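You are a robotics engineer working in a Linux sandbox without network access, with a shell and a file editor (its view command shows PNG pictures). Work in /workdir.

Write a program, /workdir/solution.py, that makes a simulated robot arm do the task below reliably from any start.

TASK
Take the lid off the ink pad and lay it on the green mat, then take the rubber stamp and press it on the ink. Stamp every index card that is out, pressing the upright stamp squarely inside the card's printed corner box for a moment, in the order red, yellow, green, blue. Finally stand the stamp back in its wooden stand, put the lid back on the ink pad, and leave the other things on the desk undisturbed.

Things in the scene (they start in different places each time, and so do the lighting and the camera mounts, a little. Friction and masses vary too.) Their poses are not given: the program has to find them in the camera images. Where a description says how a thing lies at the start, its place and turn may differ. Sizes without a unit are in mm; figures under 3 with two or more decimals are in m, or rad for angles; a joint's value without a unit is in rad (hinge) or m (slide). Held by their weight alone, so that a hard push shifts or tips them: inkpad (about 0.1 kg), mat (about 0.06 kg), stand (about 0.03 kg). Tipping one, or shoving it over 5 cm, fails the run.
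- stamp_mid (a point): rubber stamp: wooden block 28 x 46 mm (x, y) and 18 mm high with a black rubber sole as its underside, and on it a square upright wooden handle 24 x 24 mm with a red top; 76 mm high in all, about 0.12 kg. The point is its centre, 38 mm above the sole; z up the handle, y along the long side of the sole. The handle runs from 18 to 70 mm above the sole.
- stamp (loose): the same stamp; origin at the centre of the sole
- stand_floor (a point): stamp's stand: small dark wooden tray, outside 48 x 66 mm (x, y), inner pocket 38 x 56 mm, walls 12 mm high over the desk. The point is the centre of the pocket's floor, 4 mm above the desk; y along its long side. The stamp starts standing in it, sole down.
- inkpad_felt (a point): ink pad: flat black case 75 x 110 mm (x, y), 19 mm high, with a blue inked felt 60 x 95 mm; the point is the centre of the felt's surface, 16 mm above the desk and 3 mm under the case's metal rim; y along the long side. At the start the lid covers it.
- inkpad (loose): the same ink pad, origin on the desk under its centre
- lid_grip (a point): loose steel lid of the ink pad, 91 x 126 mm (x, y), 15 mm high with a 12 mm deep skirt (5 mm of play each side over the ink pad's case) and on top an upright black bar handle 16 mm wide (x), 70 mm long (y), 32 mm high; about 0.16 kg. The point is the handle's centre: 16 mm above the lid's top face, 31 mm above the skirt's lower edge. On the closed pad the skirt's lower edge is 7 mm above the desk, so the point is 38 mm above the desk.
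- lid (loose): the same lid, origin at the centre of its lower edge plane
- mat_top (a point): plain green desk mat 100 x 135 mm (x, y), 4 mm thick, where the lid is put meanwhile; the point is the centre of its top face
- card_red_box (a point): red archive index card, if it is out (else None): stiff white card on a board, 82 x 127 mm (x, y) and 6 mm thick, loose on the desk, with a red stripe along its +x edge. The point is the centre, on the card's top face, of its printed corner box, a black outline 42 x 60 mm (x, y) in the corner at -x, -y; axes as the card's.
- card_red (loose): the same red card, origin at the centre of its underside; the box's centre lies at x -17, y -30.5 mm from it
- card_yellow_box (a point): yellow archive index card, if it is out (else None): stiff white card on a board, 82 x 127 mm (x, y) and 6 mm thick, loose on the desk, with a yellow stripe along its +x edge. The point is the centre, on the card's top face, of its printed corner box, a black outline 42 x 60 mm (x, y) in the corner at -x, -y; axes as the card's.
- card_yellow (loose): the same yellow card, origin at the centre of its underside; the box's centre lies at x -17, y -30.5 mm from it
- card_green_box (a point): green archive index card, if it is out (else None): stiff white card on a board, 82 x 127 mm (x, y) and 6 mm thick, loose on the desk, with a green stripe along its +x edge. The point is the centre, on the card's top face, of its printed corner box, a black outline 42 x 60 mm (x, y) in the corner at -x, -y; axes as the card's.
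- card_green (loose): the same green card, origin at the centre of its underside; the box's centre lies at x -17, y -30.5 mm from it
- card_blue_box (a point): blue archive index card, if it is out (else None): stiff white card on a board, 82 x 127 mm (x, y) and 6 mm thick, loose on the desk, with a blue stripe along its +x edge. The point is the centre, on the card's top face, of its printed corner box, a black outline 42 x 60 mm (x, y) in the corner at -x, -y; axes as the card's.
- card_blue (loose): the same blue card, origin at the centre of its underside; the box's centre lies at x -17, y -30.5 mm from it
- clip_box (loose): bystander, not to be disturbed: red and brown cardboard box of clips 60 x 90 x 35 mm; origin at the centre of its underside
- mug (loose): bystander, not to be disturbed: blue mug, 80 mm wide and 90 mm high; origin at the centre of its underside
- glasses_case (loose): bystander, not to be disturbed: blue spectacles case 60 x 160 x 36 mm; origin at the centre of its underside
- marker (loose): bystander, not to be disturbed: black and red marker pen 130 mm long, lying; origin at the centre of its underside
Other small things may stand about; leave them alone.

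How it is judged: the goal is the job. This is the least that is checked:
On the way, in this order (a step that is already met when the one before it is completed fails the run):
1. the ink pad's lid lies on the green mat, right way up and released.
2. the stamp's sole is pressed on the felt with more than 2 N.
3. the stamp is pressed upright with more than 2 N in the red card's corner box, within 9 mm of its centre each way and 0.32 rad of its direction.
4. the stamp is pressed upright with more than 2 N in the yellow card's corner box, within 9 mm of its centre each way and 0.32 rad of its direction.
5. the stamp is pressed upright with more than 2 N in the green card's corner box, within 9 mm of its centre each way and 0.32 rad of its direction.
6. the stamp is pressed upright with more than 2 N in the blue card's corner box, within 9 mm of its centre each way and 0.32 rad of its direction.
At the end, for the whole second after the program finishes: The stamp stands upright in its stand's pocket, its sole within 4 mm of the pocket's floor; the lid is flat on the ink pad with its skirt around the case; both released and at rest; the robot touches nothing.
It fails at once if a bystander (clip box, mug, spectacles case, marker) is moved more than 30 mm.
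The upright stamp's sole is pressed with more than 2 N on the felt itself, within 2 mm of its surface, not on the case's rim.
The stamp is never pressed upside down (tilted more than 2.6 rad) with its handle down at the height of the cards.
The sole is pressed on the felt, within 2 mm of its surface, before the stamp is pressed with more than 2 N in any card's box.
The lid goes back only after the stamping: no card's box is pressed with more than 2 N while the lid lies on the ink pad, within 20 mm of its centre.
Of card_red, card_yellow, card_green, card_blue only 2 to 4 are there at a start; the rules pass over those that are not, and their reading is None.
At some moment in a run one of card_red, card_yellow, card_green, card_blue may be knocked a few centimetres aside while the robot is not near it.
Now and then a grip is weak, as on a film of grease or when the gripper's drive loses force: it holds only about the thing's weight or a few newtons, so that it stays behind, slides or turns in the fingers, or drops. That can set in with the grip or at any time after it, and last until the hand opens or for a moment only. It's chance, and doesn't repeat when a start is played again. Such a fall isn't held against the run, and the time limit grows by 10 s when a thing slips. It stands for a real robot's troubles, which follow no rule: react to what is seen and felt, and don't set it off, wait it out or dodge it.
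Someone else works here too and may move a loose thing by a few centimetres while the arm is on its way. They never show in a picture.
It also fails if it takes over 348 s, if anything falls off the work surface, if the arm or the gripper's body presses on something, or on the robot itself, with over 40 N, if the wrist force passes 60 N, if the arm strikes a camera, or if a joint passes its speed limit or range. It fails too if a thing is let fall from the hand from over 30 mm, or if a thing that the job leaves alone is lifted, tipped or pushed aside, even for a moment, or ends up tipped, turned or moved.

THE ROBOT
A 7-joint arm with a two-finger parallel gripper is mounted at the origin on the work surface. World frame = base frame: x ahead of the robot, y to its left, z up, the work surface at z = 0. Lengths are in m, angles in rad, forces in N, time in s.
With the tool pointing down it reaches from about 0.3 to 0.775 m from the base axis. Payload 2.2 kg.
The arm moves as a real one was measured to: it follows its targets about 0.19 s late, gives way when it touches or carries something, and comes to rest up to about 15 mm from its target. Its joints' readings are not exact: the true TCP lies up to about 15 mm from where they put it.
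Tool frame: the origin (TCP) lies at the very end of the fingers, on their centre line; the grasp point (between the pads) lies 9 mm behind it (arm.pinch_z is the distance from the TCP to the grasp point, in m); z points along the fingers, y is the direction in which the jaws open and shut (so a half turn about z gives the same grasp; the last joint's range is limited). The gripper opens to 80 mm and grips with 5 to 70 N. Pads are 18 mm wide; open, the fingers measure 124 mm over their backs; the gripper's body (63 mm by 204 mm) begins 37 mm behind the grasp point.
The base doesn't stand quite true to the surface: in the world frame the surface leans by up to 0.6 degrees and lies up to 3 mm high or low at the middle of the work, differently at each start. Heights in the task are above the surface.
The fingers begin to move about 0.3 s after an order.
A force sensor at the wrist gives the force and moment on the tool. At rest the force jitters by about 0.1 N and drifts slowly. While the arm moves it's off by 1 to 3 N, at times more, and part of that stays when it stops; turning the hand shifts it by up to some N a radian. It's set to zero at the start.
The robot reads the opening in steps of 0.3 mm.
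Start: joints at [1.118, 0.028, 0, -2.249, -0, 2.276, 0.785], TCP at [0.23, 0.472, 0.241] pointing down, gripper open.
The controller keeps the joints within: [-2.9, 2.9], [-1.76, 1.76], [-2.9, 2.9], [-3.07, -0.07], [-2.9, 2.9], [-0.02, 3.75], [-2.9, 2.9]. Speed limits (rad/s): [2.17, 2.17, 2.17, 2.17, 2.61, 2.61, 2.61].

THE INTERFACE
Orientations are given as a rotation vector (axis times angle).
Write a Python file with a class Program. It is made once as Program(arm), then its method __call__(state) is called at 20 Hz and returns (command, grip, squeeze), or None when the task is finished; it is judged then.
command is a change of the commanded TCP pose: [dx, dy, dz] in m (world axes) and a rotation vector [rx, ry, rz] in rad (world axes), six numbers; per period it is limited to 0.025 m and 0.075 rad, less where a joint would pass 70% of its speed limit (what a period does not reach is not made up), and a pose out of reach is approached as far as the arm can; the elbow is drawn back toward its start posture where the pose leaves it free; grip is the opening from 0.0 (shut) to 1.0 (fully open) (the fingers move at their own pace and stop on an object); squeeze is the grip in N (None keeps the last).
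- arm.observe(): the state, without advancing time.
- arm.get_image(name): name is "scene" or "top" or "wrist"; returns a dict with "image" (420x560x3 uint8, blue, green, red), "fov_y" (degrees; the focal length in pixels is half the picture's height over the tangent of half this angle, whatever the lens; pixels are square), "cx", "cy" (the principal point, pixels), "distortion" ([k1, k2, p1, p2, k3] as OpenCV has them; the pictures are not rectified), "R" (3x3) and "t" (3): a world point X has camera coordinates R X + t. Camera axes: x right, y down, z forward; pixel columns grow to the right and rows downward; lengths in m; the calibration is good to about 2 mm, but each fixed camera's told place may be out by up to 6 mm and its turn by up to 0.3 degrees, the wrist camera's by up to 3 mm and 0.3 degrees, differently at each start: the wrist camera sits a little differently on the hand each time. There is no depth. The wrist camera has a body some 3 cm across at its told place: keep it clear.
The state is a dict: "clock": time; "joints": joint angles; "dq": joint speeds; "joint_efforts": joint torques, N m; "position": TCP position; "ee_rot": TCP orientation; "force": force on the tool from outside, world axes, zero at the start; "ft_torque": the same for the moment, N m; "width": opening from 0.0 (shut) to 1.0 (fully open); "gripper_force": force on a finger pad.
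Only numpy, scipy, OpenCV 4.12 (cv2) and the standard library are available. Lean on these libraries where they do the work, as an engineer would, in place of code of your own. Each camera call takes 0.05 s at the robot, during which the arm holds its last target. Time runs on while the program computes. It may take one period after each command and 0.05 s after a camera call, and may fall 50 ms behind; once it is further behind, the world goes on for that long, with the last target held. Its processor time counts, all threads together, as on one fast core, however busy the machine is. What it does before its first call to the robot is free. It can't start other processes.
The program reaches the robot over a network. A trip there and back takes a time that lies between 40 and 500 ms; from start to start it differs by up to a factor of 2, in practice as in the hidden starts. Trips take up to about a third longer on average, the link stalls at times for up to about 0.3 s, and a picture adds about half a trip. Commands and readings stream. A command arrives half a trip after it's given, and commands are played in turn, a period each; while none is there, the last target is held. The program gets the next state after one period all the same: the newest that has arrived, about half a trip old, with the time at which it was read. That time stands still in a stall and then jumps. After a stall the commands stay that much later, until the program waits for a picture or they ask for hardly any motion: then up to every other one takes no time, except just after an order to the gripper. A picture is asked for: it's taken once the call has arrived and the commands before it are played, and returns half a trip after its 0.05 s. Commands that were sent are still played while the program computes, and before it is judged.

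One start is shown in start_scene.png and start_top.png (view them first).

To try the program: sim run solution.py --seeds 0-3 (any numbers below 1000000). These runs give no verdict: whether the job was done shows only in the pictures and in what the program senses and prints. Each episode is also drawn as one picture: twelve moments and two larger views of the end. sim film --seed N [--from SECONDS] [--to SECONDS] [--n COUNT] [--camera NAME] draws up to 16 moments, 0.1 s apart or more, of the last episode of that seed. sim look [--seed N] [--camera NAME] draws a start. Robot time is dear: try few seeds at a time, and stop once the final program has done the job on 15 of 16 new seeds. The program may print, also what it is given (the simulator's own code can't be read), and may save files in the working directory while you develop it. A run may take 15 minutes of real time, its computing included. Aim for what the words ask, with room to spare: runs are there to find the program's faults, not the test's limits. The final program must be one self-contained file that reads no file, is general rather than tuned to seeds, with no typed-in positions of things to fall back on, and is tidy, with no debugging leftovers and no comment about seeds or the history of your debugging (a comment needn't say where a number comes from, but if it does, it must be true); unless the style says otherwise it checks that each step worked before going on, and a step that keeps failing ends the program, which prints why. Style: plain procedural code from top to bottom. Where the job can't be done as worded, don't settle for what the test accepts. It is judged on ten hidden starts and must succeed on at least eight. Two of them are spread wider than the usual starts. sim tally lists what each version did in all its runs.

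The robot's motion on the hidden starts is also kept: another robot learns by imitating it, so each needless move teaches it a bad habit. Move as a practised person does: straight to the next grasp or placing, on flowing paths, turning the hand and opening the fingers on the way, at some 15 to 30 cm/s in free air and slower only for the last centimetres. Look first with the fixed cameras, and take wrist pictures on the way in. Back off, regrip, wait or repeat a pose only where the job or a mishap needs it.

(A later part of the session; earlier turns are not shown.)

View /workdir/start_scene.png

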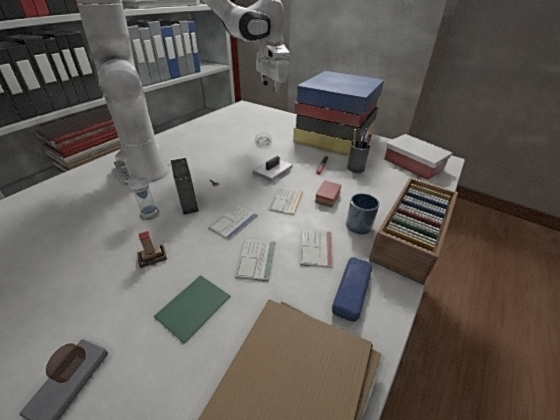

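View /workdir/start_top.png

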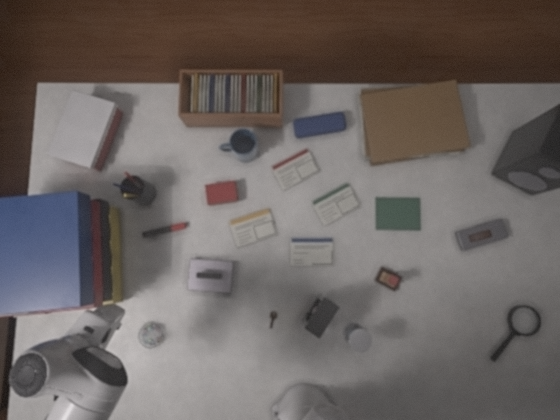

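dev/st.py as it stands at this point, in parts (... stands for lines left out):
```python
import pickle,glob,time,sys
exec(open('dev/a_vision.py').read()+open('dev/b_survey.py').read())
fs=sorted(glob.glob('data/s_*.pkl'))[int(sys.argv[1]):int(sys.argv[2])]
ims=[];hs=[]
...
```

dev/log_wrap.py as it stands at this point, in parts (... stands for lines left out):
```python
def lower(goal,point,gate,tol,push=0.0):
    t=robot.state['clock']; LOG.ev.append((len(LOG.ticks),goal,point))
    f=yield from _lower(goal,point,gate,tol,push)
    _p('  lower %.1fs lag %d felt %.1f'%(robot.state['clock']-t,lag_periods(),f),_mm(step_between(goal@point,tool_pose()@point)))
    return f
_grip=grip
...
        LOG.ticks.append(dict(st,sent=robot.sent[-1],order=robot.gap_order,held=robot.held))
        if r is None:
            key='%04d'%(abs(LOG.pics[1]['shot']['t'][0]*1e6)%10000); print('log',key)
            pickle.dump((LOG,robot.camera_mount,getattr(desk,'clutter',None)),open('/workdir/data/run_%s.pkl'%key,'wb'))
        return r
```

```bash
cd /workdir; python3 - <<'E'
def edit(f,*pairs):
    s=open(f).read()
    for a,b in pairs:
        assert a in s,a
        s=s.replace(a,b)
    open(f,'w').write(s)
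def between(f,a,b,new):
    s=open(f).read(); i=s.index(a); j=s.index(b,i) if b else len(s); open(f,'w').write(s[:i]+new+s[j:])
V='dev/a_vision.py'
edit(V,
('LIGHT = (0.33, 0.33, 0.33)\n',''),
('ANY = (0.0, 0.0, 0.0)\n','ANY = (0.0, 0.0, 0.0)\nLINE = None    # a thin printed line, not the edge of a patch\n'),
('look=np.array(look), rounding=','look=look or ANY, line=look is LINE, rounding='),
('box((61, 96)','box((61.5, 96.5)'),
('''[box((11.7, 123.5), (6, 6), tint, at=(35, 0)),
                      box((43.5, 61.5), (6, 6), DARK, at=BOX_AT, fine=True),
                      box((39.7, 57.7), (6, 6), LIGHT, at=BOX_AT, fine=True)]''','''[box((11.8, 123), (6, 6), tint, at=(34.6, 0)), box((41, 59), (6, 6), LINE, at=BOX_AT)]'''),
('box((60, 210), (-85, -44), ANY)','box((50, 210), (-85, -45), ANY)'),
('box((24, 16), (-22, 2), ANY, at=(0, side * (gap / 2 + 8.5)))','box((21, 15), (-22, 1), ANY, at=(0, side * (gap / 2 + 8)))'),
('box((28, 26), (-46, -18), ANY, at=(0, side * (gap / 2 + 14)))','box((24, 22), (-46, -18), ANY, at=(0, side * (gap / 2 + 12)))'),
('''    return SimpleNamespace(image=image, log=cv2.log(image + 12), P=K @ from_world[:3], pose=inv(from_world),
                           focal=focal, size=np.array([width, height]))''','''    log = cv2.log(image + 12)
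    lines = cv2.morphologyEx(log[..., 1], cv2.MORPH_BLACKHAT, np.ones((7, 7), np.uint8))
    return SimpleNamespace(image=image, log=log, lines=lines, wide_lines=cv2.dilate(lines, np.ones((5, 5), np.uint8)),
                           P=K @ from_world[:3], pose=inv(from_world), focal=focal, size=np.array([width, height]))'''),
('''axis=np.array(axis)[seen],
''','''axis=np.array(axis)[seen],
                           line=np.array([part.line for part in parts])[owner[seen]],
'''),
('''            value = np.tanh(value / 0.25)
''','''            if edge.line.any():
                value[edge.line] = sample(view.wide_lines, pixels[edge.line]) / 2
            value = np.tanh(value / 0.25)
'''),
)
between(V,'def find_edges','def cover_mask','''def find_edges(view, edge, T, span):
    """For each outline point: its pixel, the offset of the best edge along its normal, the edge's strength."""
    pixels = project(view, apply(T, edge.points))

    def along(image, offsets):
        return sample(image, pixels[:, None] + edge.normals[:, None] * offsets[..., None])

    offsets = np.arange(-span, span + 0.25, 0.5)
    value = contrast(along(view.log, offsets - 1) - along(view.log, offsets + 1), edge.looks)
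    value[edge.line] = along(view.lines, offsets)[edge.line] / 2
    peaks = (value[:, 1:-1] >= value[:, :-2]) & (value[:, 1:-1] > value[:, 2:])
    merit = np.tanh(value[:, 1:-1] / 0.25) * peaks / (1 + (offsets[1:-1] / span) ** 2)
    row, best = np.arange(len(value)), merit.argmax(1) + 1
    offset, strength = offsets[best], value[row, best] * peaks[row, best - 1]

    # An edge lies where the colour is half way from the inside's to the outside's.
    colours = along(view.image, offset[:, None] + np.linspace(-2, 2, 9))
    change = colours[:, :1] - colours[:, -1:]
    inside = np.sum((colours - colours[:, -1:]) * change, 2) / (np.sum(change ** 2, 2) + 1e-3)
    return pixels, offset + (0.5 * np.clip(inside, 0, 1).sum(1) - 2.25) * ~edge.line, strength


def refine(view, parts, T, frame, slack, spans=(8, 5, 3)):
    """Pull the model's outline onto the wrist picture's edges.

    `slack` says how far the pose may be off: three lengths and three angles in the axes of `frame`.
    Returns the pose and the share of the visible outline that lies on an edge.
    """
    in_frame, x = inv(frame) @ T, np.zeros(6)

    def placed(x):
        return frame @ pose(*(x * slack)[:3], (x * slack)[3:]) @ in_frame

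    for span in spans:
        edge = outline(view, parts, placed(x), 4 * MM, view.blockers)
        if len(edge.points) < 12:
            return T, 0.0
        pixels, offset, strength = find_edges(view, edge, placed(x), span)
        weight = np.clip((strength - 0.03) / 0.1, 0, 1)
        rates = [np.sum((project(view, apply(placed(x + d), edge.points)) - pixels) * edge.normals, 1) * 100
                 for d in np.eye(6) / 100]
        rates, step = np.array(rates).T, np.zeros(6)
        for scale in (span, span / 2, span / 3, span / 4):
            trust = weight / np.hypot(1, (rates @ step - offset) / scale) / 1.5
            step = np.linalg.lstsq(np.vstack([rates * trust[:, None], np.eye(6)]),
                                   np.r_[offset * trust, -x], rcond=None)[0]
        x = x + step
    _, offset, strength = find_edges(view, edge, placed(x), 3)
    return placed(x), np.mean((np.abs(offset) < 1.5) * np.clip(strength / 0.12, 0, 1))


''')
B='dev/b_survey.py'
edit(B,('''        lines = cv2.morphologyEx(view.log[..., 1], cv2.MORPH_BLACKHAT, np.ones((7, 7), np.uint8))
''',''),('sample(lines,','sample(view.lines,'))
between(B,'    coarse = DESK[::2',None,'''    coarse = DESK[::2, ::2]
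    heights = np.zeros(coarse.shape[:2], np.float32)
    for height in np.arange(0.01, 0.26, 0.01):
        top, scene = (cv2.remap(mask, project(view, coarse + (0, 0, height)).astype(np.float32), None,
                                cv2.INTER_NEAREST, borderValue=1) for view, mask in zip(views, masks))
        heights[(top > 0) & ((scene > 0) | (height < 0.025)) & (heights > height - 0.035)] = height
    heights = cv2.medianBlur(heights, 3)

    # Over a broad thing this overstates the height, except along its far edge as the scene camera sees it.
    centre = tuple((views[1].pose[1::-1, 3] - coarse[0, 0, 1::-1]) / (2 * CELL))
    rays, near_top = (cv2.warpPolar(image, (320, 1440), centre, 320, cv2.INTER_NEAREST + cv2.WARP_FILL_OUTLIERS)
                      for image in (heights, cv2.dilate(heights, np.ones((7, 7), np.uint8))))
    for column in range(318, -1, -1):
        near_top[:, column] = np.where(rays[:, column + 1] > 0.025, near_top[:, column + 1], near_top[:, column])
    limit = cv2.warpPolar(near_top, heights.shape[::-1], centre, 320, cv2.INTER_NEAREST + cv2.WARP_INVERSE_MAP)
    heights = np.minimum(heights, cv2.medianBlur(limit, 5))
    return cv2.resize(heights, RADIUS.shape[::-1], interpolation=cv2.INTER_NEAREST)
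''')
C='dev/c_motion.py'
edit(C,('FRICTION_DROP = 3 * MM                         # a hand going down stops about this far short\n',''),
('''robot = SimpleNamespace() ''','''# The arm's links (modified Denavit-Hartenberg a, d, alpha), joint ranges, and the angle by which
# friction keeps each joint behind its target.
LINKS = [(0, 0.333, 0), (0, 0, -90), (0, 0.316, 90), (0.0825, 0, 90), (-0.0825, 0.384, -90), (0, 0, 90), (0.088, 0, 90)]
LINK_POSES = [pose(x=a, turn=(np.radians(alpha), 0, 0)) @ pose(z=d) for a, d, alpha in LINKS]
FLANGE_TO_TOOL = level_pose(z=0.2192, yaw=-np.pi / 4)
JOINT_LOW = np.array([-2.9, -1.76, -2.9, -3.07, -2.9, -0.02, -2.9])
JOINT_HIGH = np.array([2.9, 1.76, 2.9, -0.07, 2.9, 3.75, 2.9])
STICTION = np.array([0.002, 0.013, 0.002, 0.013, 0.010, 0.018, 0.012])

robot = SimpleNamespace() '''),
('def record(target):','''def kinematics(joints):
    """The tool's pose and Jacobian."""
    T, frames = np.eye(4), []
    for link, angle in zip(LINK_POSES, joints):
        T = T @ link @ level_pose(yaw=angle)
        frames.append(T)
    T, frames = T @ FLANGE_TO_TOOL, np.array(frames)
    axes = frames[:, :3, 2]
    return T, np.vstack([np.cross(axes, T[:3, 3] - frames[:, :3, 3]).T, axes.T])


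def joint_step(jacobian, step):
    return jacobian.T @ np.linalg.solve(jacobian @ jacobian.T + 1e-3 * np.eye(6), step)


def record(target):'''),
('''    """Command one period's step toward the tool pose `target`."""
    step = step_between(robot.sent[-1], target)
    step /= max(1, norm(step[:3]) / 0.024, norm(step[3:]) / 0.074)
    record(moved(robot.sent[-1], step))
''','''    """Spend one period on going to the tool pose `target`, each joint leading by its stiction."""
    _, jacobian = kinematics(robot.state["joints"])
    motion = joint_step(jacobian, step_between(robot.sent[-1], target))
    robot.heading = np.clip(robot.heading + motion / 0.0025, -1, 1)
    robot.lead += 0.35 * (robot.heading * STICTION - robot.lead)
    step = step_between(robot.commanded, moved(target, jacobian @ robot.lead))
    step /= max(1, norm(step[:3]) / 0.024, norm(step[3:]) / 0.074)
    robot.commanded = moved(robot.commanded, step)
    record(target)
'''),
('''        desk.things[name] = level_pose(*(tool_pose() @ robot.in_hand)[:2, 3], desk.height)
''','''        desk.things[name] = level_pose(*tool_pose()[:2, 3], desk.offset[2])
'''),
('away[2] + FRICTION_DROP, 0.0','away[2], 0.0'),('np.array([0, 0, -FRICTION_DROP, 0, 0, 0]), []','np.zeros(6), []'),
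('''        felt = robot.state["force"][2] - np.median(forces[-15:])
        if felt > (push or 6.0) or height''','''        before, felt = felt, robot.state["force"][2] - np.median(forces[-15:])
        if min(before, felt) > (push if push and error[2] < gate else 6.0) or height'''),
('speed, clock, lined_up, waited = 0.0, None, False, 0','speed, felt, clock, lined_up, waited = 0.0, 0.0, None, False, 0'),
('''                         underside((30, 30), -108, at=(81, 10))])''','''                         underside((30, 30), -108, at=(81, 10)), underside((63, 204), -110), underside((90, 90), -130)])'''),
('"stamp": underside((28, 46), 0)}','"stamp": np.vstack([underside((28, 46), 0), underside((24, 24), 76)])}'),
('desk.clutter.copy()','np.roll(desk.clutter, np.round(desk.offset[:2] / CELL).astype(int), (0, 1))'),
('- desk.height)','- desk.offset[2])'),('+ desk.height','+ desk.offset[2]'),
('goal[2, 3] + 50 * MM','goal[2, 3] + 20 * MM'),
)
between(C,'def turn_to','def climb','''def path_to(start, goal, turn, shares):
    """Tool poses on the straight way from `start` to `goal`, turning by `turn` about the vertical."""
    rest = step_between(start, moved(goal, np.r_[0, 0, 0, 0, 0, -turn]))
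    return [moved(moved(start, s * rest), np.r_[0, 0, 0, 0, 0, s * turn]) for s in shares]


def turn_to(goal):
    """The turn about the vertical that leads to `goal`, and by how much it strains the joints' ranges."""
    start = tool_pose()
    shortest = wrap(jaw_heading(goal) - jaw_heading(start))
    options = []
    for turn in (shortest, shortest - 2 * np.pi * np.sign(shortest)):
        joints, strain = robot.state["joints"].copy(), 0.0
        for T in path_to(start, goal, turn, np.r_[np.linspace(0, 1, 4 + int(2 * abs(turn)))[1:], 1, 1]):
            now, jacobian = kinematics(joints)
            joints += joint_step(jacobian, step_between(now, T))
            strain = max(strain, np.max(np.maximum(joints - JOINT_HIGH, JOINT_LOW - joints)) + 0.3)
        options.append((strain + 10 * norm(step_between(kinematics(joints)[0], goal)[:3]), turn))
        if strain == 0:
            break
    strain, turn = min(options, key=lambda option: 50 * option[0] + abs(option[1]))
    return turn - wrap(jaw_heading(robot.sent[-1]) - jaw_heading(start)), strain


''')
between(C,'    turn, swing, _ = turn_to','    load = ','''    turn, _ = turn_to(goal)
    swing = np.arctan2(goal[1, 3], goal[0, 3]) - np.arctan2(start[1, 3], start[0, 3])
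    rest = step_between(start, moved(goal, np.r_[0, 0, 0, 0, 0, -turn]))
    distance, turning = norm(rest[:2]), max(abs(turn), abs(turn - swing)) + 1.5 * norm(rest[3:])
    shares = ramp(periods_for(max(distance / TRAVEL_SPEED, turning / TURN_SPEED)))
    middle = start[:2, 3] + rest[:2] / 2
    bow = middle / norm(middle) * np.clip(0.43 - norm(middle), 0, 0.2 * distance)    # keeps clear of the base
    path = [pose(*(4 * s * (1 - s) * bow)) @ T for s, T in zip(shares, path_to(start, goal, turn, shares))]

''')
edit(C,('0.1 * abs(turn))','0.1 * turning)'))
edit(V,('def levelled(T):','''def jaw_heading(tool):
    return np.arctan2(tool[1, 1], tool[0, 1])


def tilt_of(T):
    """The angle between the frame's z axis and the vertical, up or down."""
    return np.arccos(min(abs(T[2, 2]), 1.0))


def levelled(T):'''),
("np.arctan2(T[1, 0] - T[0, 1] * np.sign(T[2, 2]), T[0, 0] + T[1, 1] * np.sign(T[2, 2]))","np.arctan2(T[1, 0] - T[0, 1], T[0, 0] + T[1, 1])"),
('def raised(','''def spun(T, yaw):
    return moved(T, np.r_[0, 0, 0, 0, 0, yaw])


def raised('''))
edit(C,('moved(goal, np.r_[0, 0, 0, 0, 0, -turn])','spun(goal, -turn)'),('moved(moved(start, s * rest), np.r_[0, 0, 0, 0, 0, s * turn])','spun(moved(start, s * rest), s * turn)'))
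E
cat > dev/d_task.py <<'E'


# --------------------------------------------------------------- wrist looks

FLAT = np.array([0.01, 0.01, 0.006, 0.002, 0.002, 0.1])    # slack of a thing that lies level
TUMBLED = np.array([0.01, 0.01, 0.008, 0.1, 0.1, 0.1])


def wrist_view():
    """A wrist picture, with the tool's pose at that moment and what hides the desk in it."""
    asked = robot.state["clock"]
    view = make_view(robot.arm.get_image("wrist"))
    robot.state = robot.arm.observe()
    for _ in range(round((robot.state["clock"] - asked) / PERIOD) + 2):
        record(robot.sent[-1])
    view.tool = view.pose @ inv(robot.camera_mount)
    view.blockers = [(view.tool, hand_parts(gap()))]
    if robot.held:
        check_grip(view)
        view.blockers.append((view.tool @ robot.in_hand, MODELS[robot.held]))
    return view


def squared(in_hand):
    """A load's pose in the hand as the jaws allow it: it can only slide and swing between them."""
    nominal = inv(robot.grasp)
    step = step_between(nominal, in_hand) * (1, 0, 1, 0, 1, 0)
    step[1] = np.median(robot.jaw_centres) if robot.jaw_centres else 0.0
    return moved(nominal, step)


def check_grip(view):
    """Measure how the load sits between the fingers."""
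    parts, pinch = MODELS[robot.held], view.tool @ pose(z=-robot.arm.pinch_z)
    start = view.tool @ squared(robot.in_hand)
    covered = cover_mask(view, [(view.tool, hand_parts(gap())[:1])])
    twist = 0.015 if robot.held == "lid" else 0.005
    if not robot.jaw_centres:
        start = search([view], parts, [start], np.arange(-4, 5)[:, None] * MM * view.tool[:3, 1], covered)[0][1]

    def best_of(starts, slide, swing, spans):
        slack = np.array([slide, 0.0005 if robot.jaw_centres else 0.002, slide, 0.004, swing, twist])
        return max((refine(view, parts, T, pinch, slack, spans) for T in starts), key=lambda fit: fit[1])

    nudged = [pose(*(view.tool[:3, 0] * x * MM)) @ start for x in (0, -2, 2)]
    T, quality = best_of(nudged, 0.0015, 0.008, (5, 3))
    if quality < 0.7:
        starts = [pinch @ pose(turn=(0, swing, 0)) @ inv(pinch) @ start for swing in np.arange(-0.6, 0.61, 0.06)]
        found = search([view], parts, starts, disc(24 * MM, 1.5 * MM)[:, [0, 2, 1]] @ view.tool[:3, :3].T, covered)
        slipped, better = best_of([T for _, T in found[:4]], 0.003, 0.04, (7, 5, 3))
        if better > quality + 0.1:
            T, quality = slipped, better
    if quality > 0.45:
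        robot.in_hand = inv(view.tool) @ T
        if robot.held == "lid":
            robot.jaw_centres.append(step_between(inv(robot.grasp), robot.in_hand)[1])


def best_fit(view, parts, starts, reach, slack, keep=2):
    """Search the desk around the start poses, then in height, then refine; returns pose and quality."""
    covered, eye = cover_mask(view, view.blockers), view.pose[:3, 3]
    found = search([view], parts, starts, disc(reach, max(3 * MM, reach / 22)), covered)
    fits = []
    for _, T in found[:keep]:
        sight = (eye - T[:3, 3]) / (eye - T[:3, 3])[2]
        levels = [pose(*(sight * z * MM)) @ T for z in (-12, -6, 0, 6, 12)]
        for _, T in search([view], parts, levels, disc(8 * MM, 2 * MM), covered)[:2]:
            fits.append(refine(view, parts, T, pose(*T[:3, 3]), slack))
    return max(fits, key=lambda fit: fit[1])


def spot(view, name, reach, turn):
    """The thing's pose in a wrist picture, within `reach` and `turn` of where it was last seen, or None."""
    guesses = [desk.things[name]]
    if name in TINT and turn > 1:
        guesses.append(guesses[0] @ level_pose(x=70 * MM, yaw=np.pi))
    starts = [spun(T, yaw) for T in guesses for yaw in np.arange(-turn, turn + 0.01, 0.09)]
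    T, quality = best_fit(view, MODELS[name], starts, reach, FLAT)
    in_sight = np.bincount(outline(view, MODELS[name], T, 4 * MM, view.blockers).axis, minlength=2)[:2]
    return T if quality > 0.55 and in_sight.min() >= 6 else None


def note(name, T):
    """Remember a thing's pose, and learn by how much the fixed cameras and the arm disagree."""
    desk.things[name] = T
    if name in desk.unvisited:
        desk.offsets.append(np.clip(T[:3, 3] - desk.unvisited.pop(name)[:3, 3], -15 * MM, 15 * MM))
        desk.offset = np.median(desk.offsets, axis=0)
        desk.things.update({other: pose(*desk.offset) @ P for other, P in desk.unvisited.items()})


def outward(T):
    """The rotation from the arm's radial and tangential directions at T to the world's axes."""
    return level_pose(yaw=np.arctan2(T[1, 3], T[0, 3]))[:3, :3]


def go_and_look(name, tool, height, back=0.0):
    """Travel to `height` over the pose `tool` in the thing's frame and find the thing from there.

    The hand does not point quite as the joints' readings say, so a thing seems to drift sideways as
    the hand comes down; the drift seen at earlier presses is allowed for.
    """
    for further, higher, reach, turn in ((0, 0, 0.06, 0.45), (0.03, 0.05, 0.09, 0.63), (0.04, 0.12, 0.16, 1.62)):
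        yield from travel(raised(desk.things[name] @ tool, height + higher) @ pose(x=-back - further))
        yield from hold(0.2)
        view = wrist_view()
        T = spot(view, name, reach, turn)
        if T is not None:
            robot.drop = view.tool[2, 3] - (T @ tool)[2, 3]
            note(name, pose(*(outward(T) @ np.mean(robot.drifts, axis=0) * robot.drop)) @ T)
            return desk.things[name]
    raise Setback(f"the wrist camera does not show the {name}")


def find_dropped(name):
    """Find a thing that has fallen, whichever way it lies."""
    parts, rests = MODELS[name], [(np.eye(4), np.pi)]
    if name == "stamp":
        parts = [parts[0], box((24, 24), (18, 70), PALE_WOOD, rounding=2.5), *parts[2:]]
        rests += [(pose(-38 * MM, 0, 14 * MM, (0, 1.6, 0)), 2 * np.pi),
                  (pose(-38 * MM, 0, 23 * MM, (0, 1.75, 0)) @ level_pose(yaw=np.pi / 2), 2 * np.pi)]
    x, y = desk.things[name][:2, 3]
    starts = [level_pose(x, y, desk.offset[2] + 4 * MM, yaw) @ rest
              for rest, circle in rests for yaw in np.arange(0, circle, 0.13)]
    robot.gap_order = 80.0
    for height, reach in ((0.14, 0.1), (0.25, 0.19)):
        hover = level_pose(x, y, desk.offset[2] + height, jaw_heading(robot.sent[-1]) + np.pi / 2) @ DOWN
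        yield from travel(hover @ pose(x=-15 * MM))
        yield from hold(0.3)
        T, quality = best_fit(wrist_view(), parts, starts, reach, TUMBLED, keep=6)
        if quality > 0.55:
            desk.things[name] = T
            return
    raise Setback(f"the fallen {name} is not to be seen")


# --------------------------------------------------------------------- steps

GRASP_HEIGHT = {"lid": 37 * MM, "stamp": 55 * MM}    # of the pads' centre over the thing's origin


def grasp_pose(name, quarter_turns, lean):
    """The tool's pose in the thing's frame."""
    return (level_pose(z=GRASP_HEIGHT[name], yaw=quarter_turns * np.pi / 2) @ DOWN
            @ pose(turn=(0, lean, 0)) @ pose(z=robot.arm.pinch_z))


def choose(options, ignore):
    """The index of the best (tool pose, cost) option, counting the turn, the joints' ranges and the room."""
    room = [obstacle_heights(margin, ignore) for margin in (0, 6 * MM, 12 * MM)]
    costs = np.array([cost + 120 * sum(np.clip(4 * MM - clearance(heights, tool, BODY_POINTS), 0, 15 * MM)
                                       for heights in room) for tool, cost in options])
    best, lowest = 0, np.inf
    for index in np.argsort(costs):
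        if costs[index] < lowest:
            turn, strain = turn_to(options[index][0])
            if costs[index] + abs(turn) + 30 * strain < lowest:
                best, lowest = index, costs[index] + abs(turn) + 30 * strain
    return best


def grip(name, T, grasp):
    """Lower the open fingers onto the handle of the thing at T and close them."""
    goal = T @ grasp
    goal = raised(goal, max(desk.offset[2] + 3 * MM - apply(goal, FINGER_POINTS)[:, 2].min(), 0))
    felt = yield from lower(goal, np.eye(4), 26 * MM, 4 * MM)
    if felt > 6.0 and tool_pose()[2, 3] > goal[2, 3] + 10 * MM:
        raise Setback(f"the fingers struck something on the way to the {name}")
    yield from close_on(name)
    robot.grasp = grasp
    robot.held, robot.in_hand, desk.dropped = name, squared(inv(tool_pose()) @ T), None


def release():
    desk.things[robot.held] = levelled(tool_pose() @ robot.in_hand)
    yield from let_go()


def take(name):
    """Go to the thing and grip it, as upright as the way it lies and the room around it allow."""
    fallen = desk.dropped == name
    if fallen:
        yield from find_dropped(name)
    robot.gap_order, T = OPEN_GAP, desk.things[name]
    leans = (0.0, -0.3, 0.3) if tilt_of(T) < 0.6 else (-1.15, -0.9, 0.9, 1.15)
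    grasps = [grasp_pose(name, turns, lean) for turns in ((1, 3) if name == "lid" else range(4)) for lean in leans]
    grasps = [g for g in grasps if (T @ g)[2, 2] < -0.65]
    grasp = grasps[choose([(T @ g, 7 * tilt_of(g) + 15 * abs((T @ g)[2, 1])) for g in grasps], [name])]
    if fallen:
        yield from travel(raised(T @ grasp, 55 * MM))
    else:
        T = yield from go_and_look(name, grasp, 62 * MM)
    yield from grip(name, T, grasp)


def stand_up():
    """Stand a stamp that was gripped lying down on a free patch of desk nearby."""
    taken = obstacle_heights(45 * MM) > desk.offset[2] + 3 * MM
    away = norm(DESK[..., :2] - tool_pose()[:2, 3], axis=-1) + 3 * np.maximum(np.abs(RADIUS - 0.54) - 0.08, 0) + taken
    spots = []
    for _ in range(4):
        spots.append(DESK.reshape(-1, 3)[away.argmin()])
        away += norm(DESK - spots[-1], axis=-1) < 0.08
    seats = [level_pose(x, y, desk.offset[2], yaw) for x, y, _ in spots for yaw in np.arange(12) * np.pi / 6]
    seat = seats[choose([(T @ inv(robot.in_hand), 4 * norm((T - tool_pose())[:2, 3])) for T in seats], [])]
    yield from travel(raised(seat @ inv(robot.in_hand), 35 * MM))
    yield from hold(0.2)
    wrist_view()
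    felt = yield from lower(seat @ inv(robot.in_hand), robot.in_hand, 15 * MM, 6 * MM, 3.0)
    if felt < 3.0:
        raise Setback("the stamp did not reach the desk")
    yield from release()


def pick_up(name):
    if robot.held != name:
        yield from take(name)
    if tilt_of(robot.grasp) > 0.6:
        yield from stand_up()
        yield from take(name)


def put_down(target, seats, height, back, gate, tolerance, push):
    """Bring the load down on one of `seats`, poses in the target's frame, until `push` N is felt."""
    ways = [(seat @ level_pose(yaw=yaw), index > 0) for index, seat in enumerate(seats) for yaw in (0, np.pi)]
    seat, _ = ways[choose([(desk.things[target] @ way @ inv(robot.in_hand), cost) for way, cost in ways], [target])]
    T = yield from go_and_look(target, seat @ inv(robot.in_hand), height, back)
    if abs(wrap(yaw_of(inv(T @ seat) @ tool_pose() @ robot.in_hand))) > np.pi / 2:
        seat = seat @ level_pose(yaw=np.pi)
    goal = T @ seat @ inv(robot.in_hand)
    if norm((goal - tool_pose())[:2, 3]) > 0.1:
        yield from travel(raised(goal, height))
    felt = yield from lower(goal, robot.in_hand, gate, tolerance, push)
    if felt < push:
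        raise Setback(f"the {robot.held} met nothing on the {target}")
    return T @ seat


def height_over(seat):
    return (tool_pose() @ robot.in_hand)[2, 3] - seat[2, 3]


def lid_to_mat():
    yield from pick_up("lid")
    desk.things.setdefault("pad", raised(levelled(desk.things["lid"]), -REST_HEIGHT["lid"]))
    seats = [pose(x * MM, y * MM, 4 * MM) for x, y in ((0, 0), (-10, 0), (10, 0), (0, -10), (0, 10))]
    seat = yield from put_down("mat", seats, 55 * MM, 25 * MM, 10 * MM, 3 * MM, 3.0)
    if height_over(seat) > 10 * MM:
        raise Setback("the lid rests on something above the mat")
    yield from release()


def press(target, seat):
    """Press the stamp on `seat`; a picture taken meanwhile shows whether it stands right."""
    yield from pick_up("stamp")
    yield from put_down(target, [seat], 55 * MM, 10 * MM, 10 * MM, 3 * MM, 4.5)
    view, aimed = wrist_view(), desk.things[target]
    T, quality = best_fit(view, MODELS[target], [aimed], 6 * MM, FLAT)
    if quality < 0.45:
        raise Setback(f"the {target} has moved from under the stamp")
    off = inv(T @ seat) @ view.tool @ robot.in_hand
    if np.abs(off[:2, 3]).max() > 6.5 * MM or abs(wrap(yaw_of(off), np.pi)) > 0.15 or tilt_of(off) > 0.12:
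        raise Setback(f"the stamp did not stand squarely on the {target}")
    drift = outward(T).T @ ((T - aimed) @ seat)[:3, 3] * (1, 1, 0) / robot.drop + np.mean(robot.drifts, axis=0)
    robot.drifts.append(np.clip(drift, -0.06, 0.06))


def renew_grip():
    """If the stamp has slid in the fingers, grip it afresh while it stands on its sole."""
    if robot.held:
        slid = step_between(inv(robot.grasp) @ pose(z=GRASP_HEIGHT["stamp"]),
                            robot.in_hand @ pose(z=GRASP_HEIGHT["stamp"]))
        if norm(slid[:3]) > 8 * MM or norm(slid[3:]) > 0.12:
            print(f"{robot.state['clock']:.1f} s: the stamp has slid in the fingers")
            yield from release()
            yield from hold(0.2)
            yield from grip("stamp", desk.things["stamp"], robot.grasp)


def stamp_to_stand():
    yield from pick_up("stamp")
    seat = yield from put_down("stand", [pose(z=REST_HEIGHT["stamp"])], 48 * MM, 15 * MM, 14 * MM, 1.5 * MM, 3.0)
    wrist_view()
    if height_over(seat) > 4.5 * MM:
        raise Setback("the stamp rests on the stand's wall")
    yield from release()


def lid_to_pad():
    yield from pick_up("lid")
    seat = yield from put_down("pad", [pose(z=REST_HEIGHT["lid"])], 48 * MM, 35 * MM, 18 * MM, 1.5 * MM, 3.0)
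    if height_over(seat) > 6 * MM:
        raise Setback("the lid rests on the ink pad's rim")
    yield from release()
    yield from travel(raised(robot.sent[-1], 80 * MM))
    lid, quality = best_fit(wrist_view(), MODELS["lid"], [seat], 20 * MM, TUMBLED)
    off = inv(seat) @ lid
    if quality < 0.45 or np.abs(off[:2, 3]).max() > 9 * MM or off[2, 3] > 6 * MM or tilt_of(off) > 0.075:
        desk.dropped = "lid"
        raise Setback("the lid does not sit on the ink pad")


def survey():
    """Find the things and the clutter with the fixed cameras; returns the cards' colours in order."""
    yield from hold(PERIOD)
    views = [make_view(robot.arm.get_image(name)) for name in ("top", "scene")]
    colours = plan_view(views[0], 5 * MM)
    cards = find_cards(views, colours)
    if len(cards) < 2:
        raise Setback("the fixed cameras show fewer than two cards")
    desk.things = dict(cards)
    for name, least, (score, T) in (("mat", 0.15, find_mat(views, colours)), ("lid", 0.35, find_lid(views)),
                                    ("stand", 0.4, find_stand(views))):
        if score < least:
            raise Setback(f"the fixed cameras do not show the {name}")
        desk.things[name] = T
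    desk.things["stamp"] = raised(desk.things["stand"], REST_HEIGHT["stamp"])
    desk.clutter = clutter_heights(views, [(T, MODELS[name]) for name, T in desk.things.items()])
    desk.unvisited, desk.offsets, desk.offset, desk.dropped = dict(desk.things), [], np.zeros(3), None
    return [colour for colour in TINT if colour in cards]


def attempt(step, *arguments):
    for _ in range(5):
        try:
            return (yield from step(*arguments))
        except Setback as setback:
            print(f"{robot.state['clock']:.1f} s: {setback}")
    raise GiveUp("the same step has failed five times")


def job():
    robot.commanded, robot.sent, robot.expected = tool_pose(), [tool_pose()] * 40, [tool_pose()] * 40
    robot.heading, robot.lead = np.zeros(7), np.zeros(7)
    robot.lags, robot.drifts, robot.jaw_centres = [6], [np.zeros(3)], []
    robot.held, robot.gap_order = None, 80.0
    robot.camera_mount = inv(tool_pose()) @ make_view(robot.arm.get_image("wrist")).pose
    cards = yield from attempt(survey)

    yield from attempt(lid_to_mat)
    yield from attempt(press, "pad", pose(z=16 * MM))
    for colour in cards:
        yield from attempt(renew_grip)
        yield from attempt(press, colour, pose(*np.array([*BOX_AT, 6]) * MM))
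    yield from attempt(renew_grip)
    yield from attempt(stamp_to_stand)
    yield from attempt(lid_to_pad)
    print(f"{robot.state['clock']:.1f} s: done, stamped {', '.join(cards)}")


class Program:
    def __init__(self, arm):
        robot.arm = arm
        self.steps = job()

    def __call__(self, state):
        robot.state = state
        try:
            return next(self.steps, None)
        except GiveUp as reason:
            print(f"{state['clock']:.1f} s: giving up: {reason}")
            return None
E
cat > dev/log_wrap.py <<'E'


# ---- development logging
import pickle, time, os
LOG=SimpleNamespace(ticks=[],pics=[],ev=[])
def _p(*a): print('%5.1f'%robot.state['clock'],*a)
def _mm(v): return ' '.join(['%.1f'%(x*1000) for x in v[:3]]+['%.0f'%(x*1000) for x in v[3:]])
_best_fit=best_fit
def best_fit(view,parts,starts,reach,slack,keep=2):
    T,q=_best_fit(view,parts,starts,reach,slack,keep)
    n=([k for k in MODELS if MODELS[k] is parts]+['stamp'])[0]
    LOG.pics[-1]['fits'].append((n,T,q,list(view.blockers),starts,reach,slack))
    s='%s q%.2f d[%s]'%(n,q,_mm(step_between(desk.things[n],T)))
    if robot.held:
        s+=' hand[%s]'%_mm(step_between(inv(robot.grasp),robot.in_hand))
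        if reach<.01: o=inv(T)@view.tool@robot.in_hand; s+=' OFF[%s] %.3f'%(_mm(o[:3,3]-((-.017,-.0305,.006) if n in TINT else (0,0,.016))),wrap(yaw_of(o),np.pi))
    _p(s)
    return T,q
_cg=check_grip
def check_grip(view):
    pre=(robot.in_hand.copy(),robot.grasp.copy(),list(robot.jaw_centres),gap()); _cg(view)
    LOG.pics[-1]['fits'].append((robot.held,view.tool@robot.in_hand,0,list(view.blockers),pre))
_lower=lower
def lower(goal,point,gate,tol,push=0.0):
    t=robot.state['clock']; LOG.ev.append((len(LOG.ticks),goal,point))
    f=yield from _lower(goal,point,gate,tol,push)
    if push: _p('     lower %.1fs lag %d felt %.1f'%(robot.state['clock']-t,lag_periods(),f),_mm(step_between(goal@point,tool_pose()@point)))
    return f
_grip=grip
def grip(name,T,grasp):
    yield from _grip(name,T,grasp); _p('     gripped',name,round(gap(),1),_mm(step_between(T@grasp,tool_pose())),'lean %.2f'%tilt_of(grasp),'across' if abs(grasp[1,1])>.5 else '')
class _Arm:
    def __init__(s,a): s.a=a; s.pinch_z=a.pinch_z; s.observe=a.observe
    def get_image(s,n):
        c=s.a.get_image(n); LOG.pics.append(dict(name=n,shot=c,fits=[],t=robot.state['clock'],held=robot.held)); return c
_P=Program
class Program(_P):
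    def __init__(s,arm): _P.__init__(s,_Arm(arm))
    def __call__(s,st):
        try: r=_P.__call__(s,st)
        except Exception:
            import traceback; print(traceback.format_exc()); r=None
        LOG.ticks.append(dict(st,sent=robot.sent[-1],order=robot.gap_order,held=robot.held))
        if r is None:
            key='%04d'%(abs(LOG.pics[1]['shot']['t'][0]*1e6)%10000); print('log',key,'drift',_mm(np.mean(robot.drifts,0)))
            pickle.dump((LOG,robot.camera_mount,getattr(desk,'clutter',None)),open('/workdir/data/run_%s.pkl'%key,'wb'))
        return r
E
sh dev/build.sh; OMP_NUM_THREADS=1 python3 dev/st.py 0 12 | cut -c1-150
cat > dev/replay.py <<'E'
import sys,pickle,time; sys.path.insert(0,'.')
import solution as S
from solution import *
robot.arm=SimpleNamespace(pinch_z=.0088)
rng=np.random.default_rng(0)
for key in sys.argv[1:]:
  LOG,mount,cl=pickle.load(open('data/run_%s.pkl'%key,'rb')); print(key)
  for p in LOG.pics[3:]:
    v=make_view(p['shot']); v.tool=v.pose@inv(mount); out='%5.1f'%p['t']
    st=min(LOG.ticks,key=lambda l:abs(l['clock']-p['t']-.4)); robot.state=st
    v.blockers=[(v.tool,hand_parts(gap()))]; F=p['fits']
    if p['held']:
        h=[f for f in F if f[0]==p['held']]; G=inv(v.tool)@h[0][1]
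        robot.held=p['held']; y=G[1,3]
        k=round(np.arctan2(inv(G)[1,1],inv(G)[0,1])/(np.pi/2))+1; lean=min((0,.3,-.3),key=lambda l:norm(step_between(grasp_pose(robot.held,k,l),inv(G))[3:]))
        robot.grasp=grasp_pose(robot.held,k,lean)
        if robot.held=='lid': jc=[y]
        res=[]
        for pert in (0,1,1):
            robot.jaw_centres=list(jc)
            robot.in_hand=pose(z=-.0088)@pose(pert*rng.uniform(-.004,.004),0,pert*rng.uniform(-.012,.012),(0,pert*rng.uniform(-.2,.2),0))@pose(z=.0088)@G
            t0=time.time(); check_grip(v); res.append(robot.in_hand)
            out+=' [%s] %d'%(' '.join('%5.1f'%(x*1000) for x in step_between(G,robot.in_hand)[[0,2,4]]),(time.time()-t0)*1000)
        v.blockers.append((v.tool@res[0],MODELS[robot.held]))
    for n,T,q,bl,starts,*_ in F:
        if n==p['held']: continue
        T0=starts[len(starts)//2]; t0=time.time()
        T2,q2=best_fit(v,MODELS[n],[spun(T0,a) for a in np.arange(-.45,.46,.09)],.06,FLAT)
        out+='  | %s %.2f->%.2f %s %d'%(n,q,q2,np.round((T2-T)[:3,3]*1000,1),(time.time()-t0)*1000)
    print(out)
E
OMP_NUM_THREADS=1 python3 dev/replay.py 3079 4132 7151
```

View /workdir/pics/h0.png

```text
0 ['yellow', 'blue', 'mat', 'lid', 'stand'] mat 0.36 lid 0.68 stand 0.75 | 0.19 0.22 0.21
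1 ['red', 'yellow', 'green', 'mat', 'lid', 'stand'] mat 0.50 lid 0.59 stand 0.80 | 0.13 0.18 0.21
2 ['yellow', 'red', 'green', 'mat', 'lid', 'stand'] mat 0.46 lid 0.65 stand 0.78 | 0.10 0.37 0.23
3 ['yellow', 'green', 'mat', 'lid', 'stand'] mat 0.50 lid 0.60 stand 0.77 | 0.12 0.21 0.20
4 ['red', 'blue', 'yellow', 'mat', 'lid', 'stand'] mat 0.55 lid 0.64 stand 0.77 | 0.09 0.20 0.16
5 ['yellow', 'green', 'blue', 'red', 'mat', 'lid', 'stand'] mat 0.52 lid 0.61 stand 0.79 | 0.12 0.15 0.18
6 ['blue', 'red', 'mat', 'lid', 'stand'] mat 0.39 lid 0.59 stand 0.77 | 0.09 0.15 0.15
7 ['green', 'red', 'blue', 'yellow', 'mat', 'lid', 'stand'] mat 0.39 lid 0.53 stand 0.71 | 0.10 0.13 0.16
8 ['green', 'blue', 'red', 'mat', 'lid', 'stand'] mat 0.37 lid 0.61 stand 0.78 | 0.09 0.20 0.17
9 ['blue', 'yellow', 'red', 'green', 'mat', 'lid', 'stand'] mat 0.50 lid 0.68 stand 0.78 | 0.13 0.19 0.20
10 ['yellow', 'blue', 'green', 'mat', 'lid', 'stand'] mat 0.44 lid 0.58 stand 0.67 | 0.10 0.21 0.19
11 ['blue', 'red', 'yellow', 'green', 'mat', 'lid', 'stand'] mat 0.40 lid 0.62 stand 0.74 | 0.17 0.22 0.17
3079
  3.8  | lid 0.69->0.71 [-0.  -0.3 -0.1] 109
  9.6 [  0.0  -0.0   0.1] 23 [  0.3  -0.3 -10.6] 141 [ -0.1   2.1  16.3] 26  | mat 0.64->0.62 [  3.4  -0.8 -10.2] 64
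 10.9 [ -0.1  -0.1  -4.1] 19 [ -0.1  -0.2  -9.5] 99 [ -0.2  -0.2  -9.6] 114  | mat 0.51->0.88 [-19.1 -17.   -9.7] 50
 17.0  | stamp 0.72->0.72 [-0.2 -0.1 -0.6] 94
 23.6 [ -0.6   0.9   2.8] 17 [ -3.2   6.0  33.1] 19 [ -1.6   2.7   9.9] 117  | pad 0.90->0.89 [-0.1  0.  -0.1] 85
 26.4 [  0.8  -1.3  -3.9] 18 [ -1.2   2.1   9.2] 107 [  0.0  -0.4 -77.6] 18  | pad 0.97->0.98 [-0.1  0.1 -0.2] 85
 30.2 [  0.3  -0.5  -2.9] 17 [ -1.1   1.3 -68.6] 102 [  2.7  -5.2 -24.2] 16  | red 0.96->1.00 [0.2 0.6 2. ] 79
 32.9 [  0.3  -0.5  -2.2] 18 [  5.9   7.2 134.8] 20 [ -0.5  -0.6 -114.2] 127  | red 0.00->1.00 [ 0.4  5.1 -0.9] 95
 34.4 [  0.4  -0.7  -2.1] 23 [  0.6  -1.0  -3.5] 126 [  0.1  -0.2  -0.6] 110  | red 1.00->0.92 [0.7 1.3 5.2] 75
 37.1 [  0.7  -1.2  -4.3] 20 [ 10.8   0.6 175.3] 117 [  9.0   3.9 184.4] 17  | red 0.00->1.00 [-2.3  8.5  2.4] 72
 38.5 [  0.5  -0.8  -2.6] 21 [ -0.2  -0.8 -107.2] 99 [  0.1  -1.0 -98.9] 125  | red 0.13->1.00 [ 60.6 -18.4   4.6] 67
 39.8 [  0.5  -0.7  -1.1] 16 [ -1.7   5.3 -273.1] 100 [ -1.8   5.6 -272.4] 96  | red 0.97->0.00 [-31.9 -75.5  13. ] 48
 42.8 [  0.8  -1.4  -5.2] 18 [ 10.8   3.6 154.9] 117 [  7.2  10.4 181.4] 18  | red 1.00->1.00 [-0.   0.5  1.6] 89
 44.8 [  0.7  -1.2  -4.3] 21 [ 10.2   3.9 151.3] 127 [ 11.9   1.2 171.2] 132  | yellow 1.00->1.00 [0.4 0.2 1.2] 112
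 47.4 [  0.5  -0.9  -3.3] 23 [  7.7   1.0  93.7] 148 [  8.3   0.9 170.7] 26  | yellow 1.00->1.00 [0.4 0.2 0.6] 115
 49.6 [  0.8  -1.2  -2.9] 29 [  7.1  14.6 231.4] 136 [ -2.7   4.9  19.1] 123  | green 0.45->0.94 [-7.8 24.8 -3.1] 75
 50.7 [ -0.1   0.2   0.9] 27 [ -1.4   2.6  12.8] 22 [  8.3   7.4 166.2] 111  | green 0.93->0.00 [-92.9   3.2  11.1] 55
 53.8 [  0.7  -1.1  -3.9] 26 [  2.2  -3.3  18.3] 24 [ -0.0  -0.8 -113.9] 146  | green 0.76->1.00 [ 1.8 -7.1  3.8] 98
 55.0 [  0.8  -1.2  -3.2] 22 [ -0.1  -0.9 -120.7] 142 [ -1.9   3.4  13.5] 137  | green 0.60->0.94 [-6.1 60.6 16.9] 95
 57.0 [  0.7  -1.1  -3.5] 20 [ -3.4   5.9  22.3] 135 [ -3.0   5.3  20.0] 131  | green 0.00->1.00 [ 4.2 63.3 13.9] 96
 58.3 [  0.7  -1.0  -3.8] 25 [  3.7  -4.2 142.8] 149 [ -2.0   3.6  13.4] 112  | green 0.28->1.00 [ 4.9 57.1 11.7] 91
 59.5 [  0.8  -1.2  -3.7] 23 [  6.7   4.5 117.5] 149 [  8.2   1.6 104.2] 139  | green 1.00->0.12 [ 54.5 -43.4 -13.2] 92
 60.7 [  0.8  -1.2  -3.2] 22 [-11.0  17.5 -84.9] 125 [ -3.2   5.6  21.0] 172  | green 0.17->1.00 [14.   7.6  5.9] 110
 61.9 [  0.8  -1.2  -3.7] 23 [ -2.4   4.2  16.2] 145 [  6.4  -9.2 110.1] 27  | green 1.00->0.10 [-19.2 -22.3 -17.1] 109
 64.9 [  0.7  -1.1  -4.1] 26 [  8.1   4.1 129.0] 146 [  9.0   3.6 179.9] 26  | green 0.00->1.00 [11.5  1.3  4.5] 94
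 66.2 [  0.8  -1.2  -3.3] 27 [ 10.0   3.8 148.6] 148 [ -2.9   5.1  19.9] 154  | green 0.00->0.94 [60.6  5.8  5.7] 97
 67.3 [  0.7  -1.2  -3.5] 23 [-12.8  20.0 -94.5] 138 [ -2.8   4.9  18.9] 134  | green 0.93->0.32 [-88.2  13.3  -1. ] 70
 70.5 [  0.8  -1.2  -4.4] 28 [  3.0  -3.8  82.4] 130 [  6.5   3.0 101.8] 139  | green 0.00->0.49 [ 14.8 -58.3  -7.9] 95
4132
  3.4  | lid 0.84->0.77 [-0.   0.9  0.6] 132
  9.1 [  0.0  -0.2  -7.1] 28 [  0.0  -0.3 -11.9] 150 [ -0.0  -0.3 -11.6] 135  | mat 0.88->0.88 [-0.   0.  -0.1] 77
 13.9  | stamp 0.70->0.70 [-0.1  0.3  0.6] 106
 20.5 [ -0.2   0.4   3.3] 30 [ -1.8   2.4 -56.0] 148 [ -0.7  -0.8 -74.9] 23  | pad 0.83->0.90 [-0.1  2.2 -1.1] 93
 23.2 [ -0.0   0.0  -5.4] 23 [ -1.2   1.0 -56.2] 140 [ -1.0   0.3 -61.2] 135  | pad 0.75->0.80 [ 0.  -0.5 -0.3] 116
 25.1 [  0.3  -0.7   2.3] 144 [  0.9  -1.8  10.6] 22 [ -0.6  -0.7 -69.0] 138  | yellow 0.94->0.98 [-0.   0.7  1.8] 103
 28.0 [ -0.7  -0.1 -57.7] 148 [ -0.6  -0.3 -58.5] 126 [ -0.6  -0.3 -58.3] 157  | yellow 0.87->0.92 [0.3 0.3 0.3] 105
 29.9 [ -0.8   0.1 -56.8] 131 [ -1.0   0.9 -51.0] 158 [ -0.4  -0.9 -64.0] 142  | green 0.97->0.99 [-0.   0.6  1.3] 110
 32.7 [ -0.1   0.3   1.6] 140 [ -0.8   0.8 -43.7] 130 [ -0.8   0.8 -43.8] 133  | green 0.91->0.93 [0.1 0.4 0.3] 94
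 35.2 [ -0.1   0.4  -0.2] 128 [ -0.2  -1.7 -68.4] 143 [ 27.9   3.8 400.3] 151  | stand 1.00->1.00 [-0. -0. -0.] 68
 37.8 [ -0.8  -1.3 -74.1] 137 [ -0.9  -0.8 -70.1] 143 [ -0.3  -2.5 -80.9] 126
 40.5 [ -0.1  -2.0 -68.2] 132 [ -0.7   0.1 -53.8] 126 [ -0.4  -0.7 -59.1] 169  | stand 1.00->1.00 [0.  0.  0.1] 79
 43.0 [  0.1  -0.0  -0.9] 154 [ -0.1  -2.3 -70.9] 143 [ -0.5  -1.3 -67.3] 122
 45.5 [  0.0  -0.0   0.2] 158 [ -0.1  -1.8 -63.4] 119 [ -0.4  -0.7 -55.5] 126  | stand 1.00->1.00 [-0. -0.  0.] 80
 48.4 [ -0.3   0.5   1.1] 128 [ -0.4  -1.2 -62.2] 106 [ 16.8  -0.8 163.4] 127
 52.0  | lid 0.81->0.81 [ 0.  0. -0.] 99
 57.3 [  0.8  -0.1  -6.3] 19 [  0.8  -0.2  -9.6] 123 [  0.8  -0.2 -10.1] 115  | pad 1.00->1.00 [ 0.1  0.  -0.3] 93
 62.4  | lid 0.87->0.87 [-0.2 -0.  -0.1] 117
7151
  2.7  | lid 0.75->0.75 [ 0.  -0.  -0.1] 121
  8.9 [  0.0  -0.1  -2.9] 25 [ -0.0  -0.3  -8.9] 127 [  7.3  -8.2 190.2] 126  | mat 0.81->0.71 [-3.5  2.3 14. ] 69
 10.1 [ -0.0  -0.1  -1.5] 24 [  0.4   1.9  46.3] 138 [ -0.0  -0.1  -4.0] 133  | mat 0.81->0.81 [ 0.1  0.  -0.3] 64
 17.3  | stamp 0.78->0.75 [0.  0.  0.1] 110
 21.5 [  0.3  -0.2   1.2] 20 [  2.4  -4.4 -16.9] 129 [  2.6  -4.8 -18.7] 123  | pad 0.75->0.88 [ 0.6 -2.8  0.2] 104
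 24.3 [  0.7  -0.9  -0.7] 23 [  1.1  -2.1 -36.2] 123 [  1.3  -2.5 -25.0] 129  | pad 0.97->0.97 [ 0.  -0.1 -0.3] 112
 26.4 [ -0.3   0.6   2.4] 21 [ -0.2   0.3   1.6] 121 [  0.2  -0.3  -1.0] 119  | red 0.98->1.00 [0.3 0.3 0.6] 93
 29.1 [ -0.2   0.5   2.7] 25 [  7.7   4.0 184.5] 160 [  0.4  -1.3 -20.6] 147  | red 0.92->1.00 [0.4 0.3 0.1] 111
 30.7 [ -0.5   0.5  -4.2] 20 [  2.2   2.1 -57.2] 142 [  0.8  -2.1 -16.9] 151  | yellow 1.00->1.00 [0.3 0.5 1.9] 101
 33.3 [  0.6  -1.2  -7.6] 24 [  1.8  -3.9 -23.5] 141 [  1.5  -3.3 -20.7] 143  | yellow 1.00->1.00 [0.4 0.4 1.5] 91
 35.0 [  0.7  -1.4  -5.5] 27 [  1.5  -3.3 -16.0] 150 [ -1.9   4.9  74.9] 25  | green 0.91->0.89 [0.3 0.1 0.8] 107
 37.3 [  0.9  -1.5  -4.1] 28 [  1.6  -3.1  -8.4] 149 [  1.6  -3.3 -12.4] 135  | green 0.91->0.92 [0.4 0.4 1.9] 109
 39.7 [  0.0  -0.1  -0.4] 25 [ -1.0   2.5  15.4] 23 [  1.2  -2.2  -9.0] 138  | stand 0.98->0.98 [ 0. -0. -0.] 69
 42.5 [  0.0   0.2   3.8] 22 [  1.8  -3.1  -9.8] 139 [  2.7  -4.7 -15.0] 128
 47.0  | lid 0.76->0.77 [0. 0. 0.] 128
 53.0 [  0.1  -0.0  -4.4] 29 [ -1.4  -1.0 -73.6] 147 [ -1.2  -0.7 -60.8] 150  | pad 0.92->0.92 [ 0.  -0.  -0.2] 108
 58.1  | lid 0.69->0.65 [-0.7  0.9  2.5] 131
```

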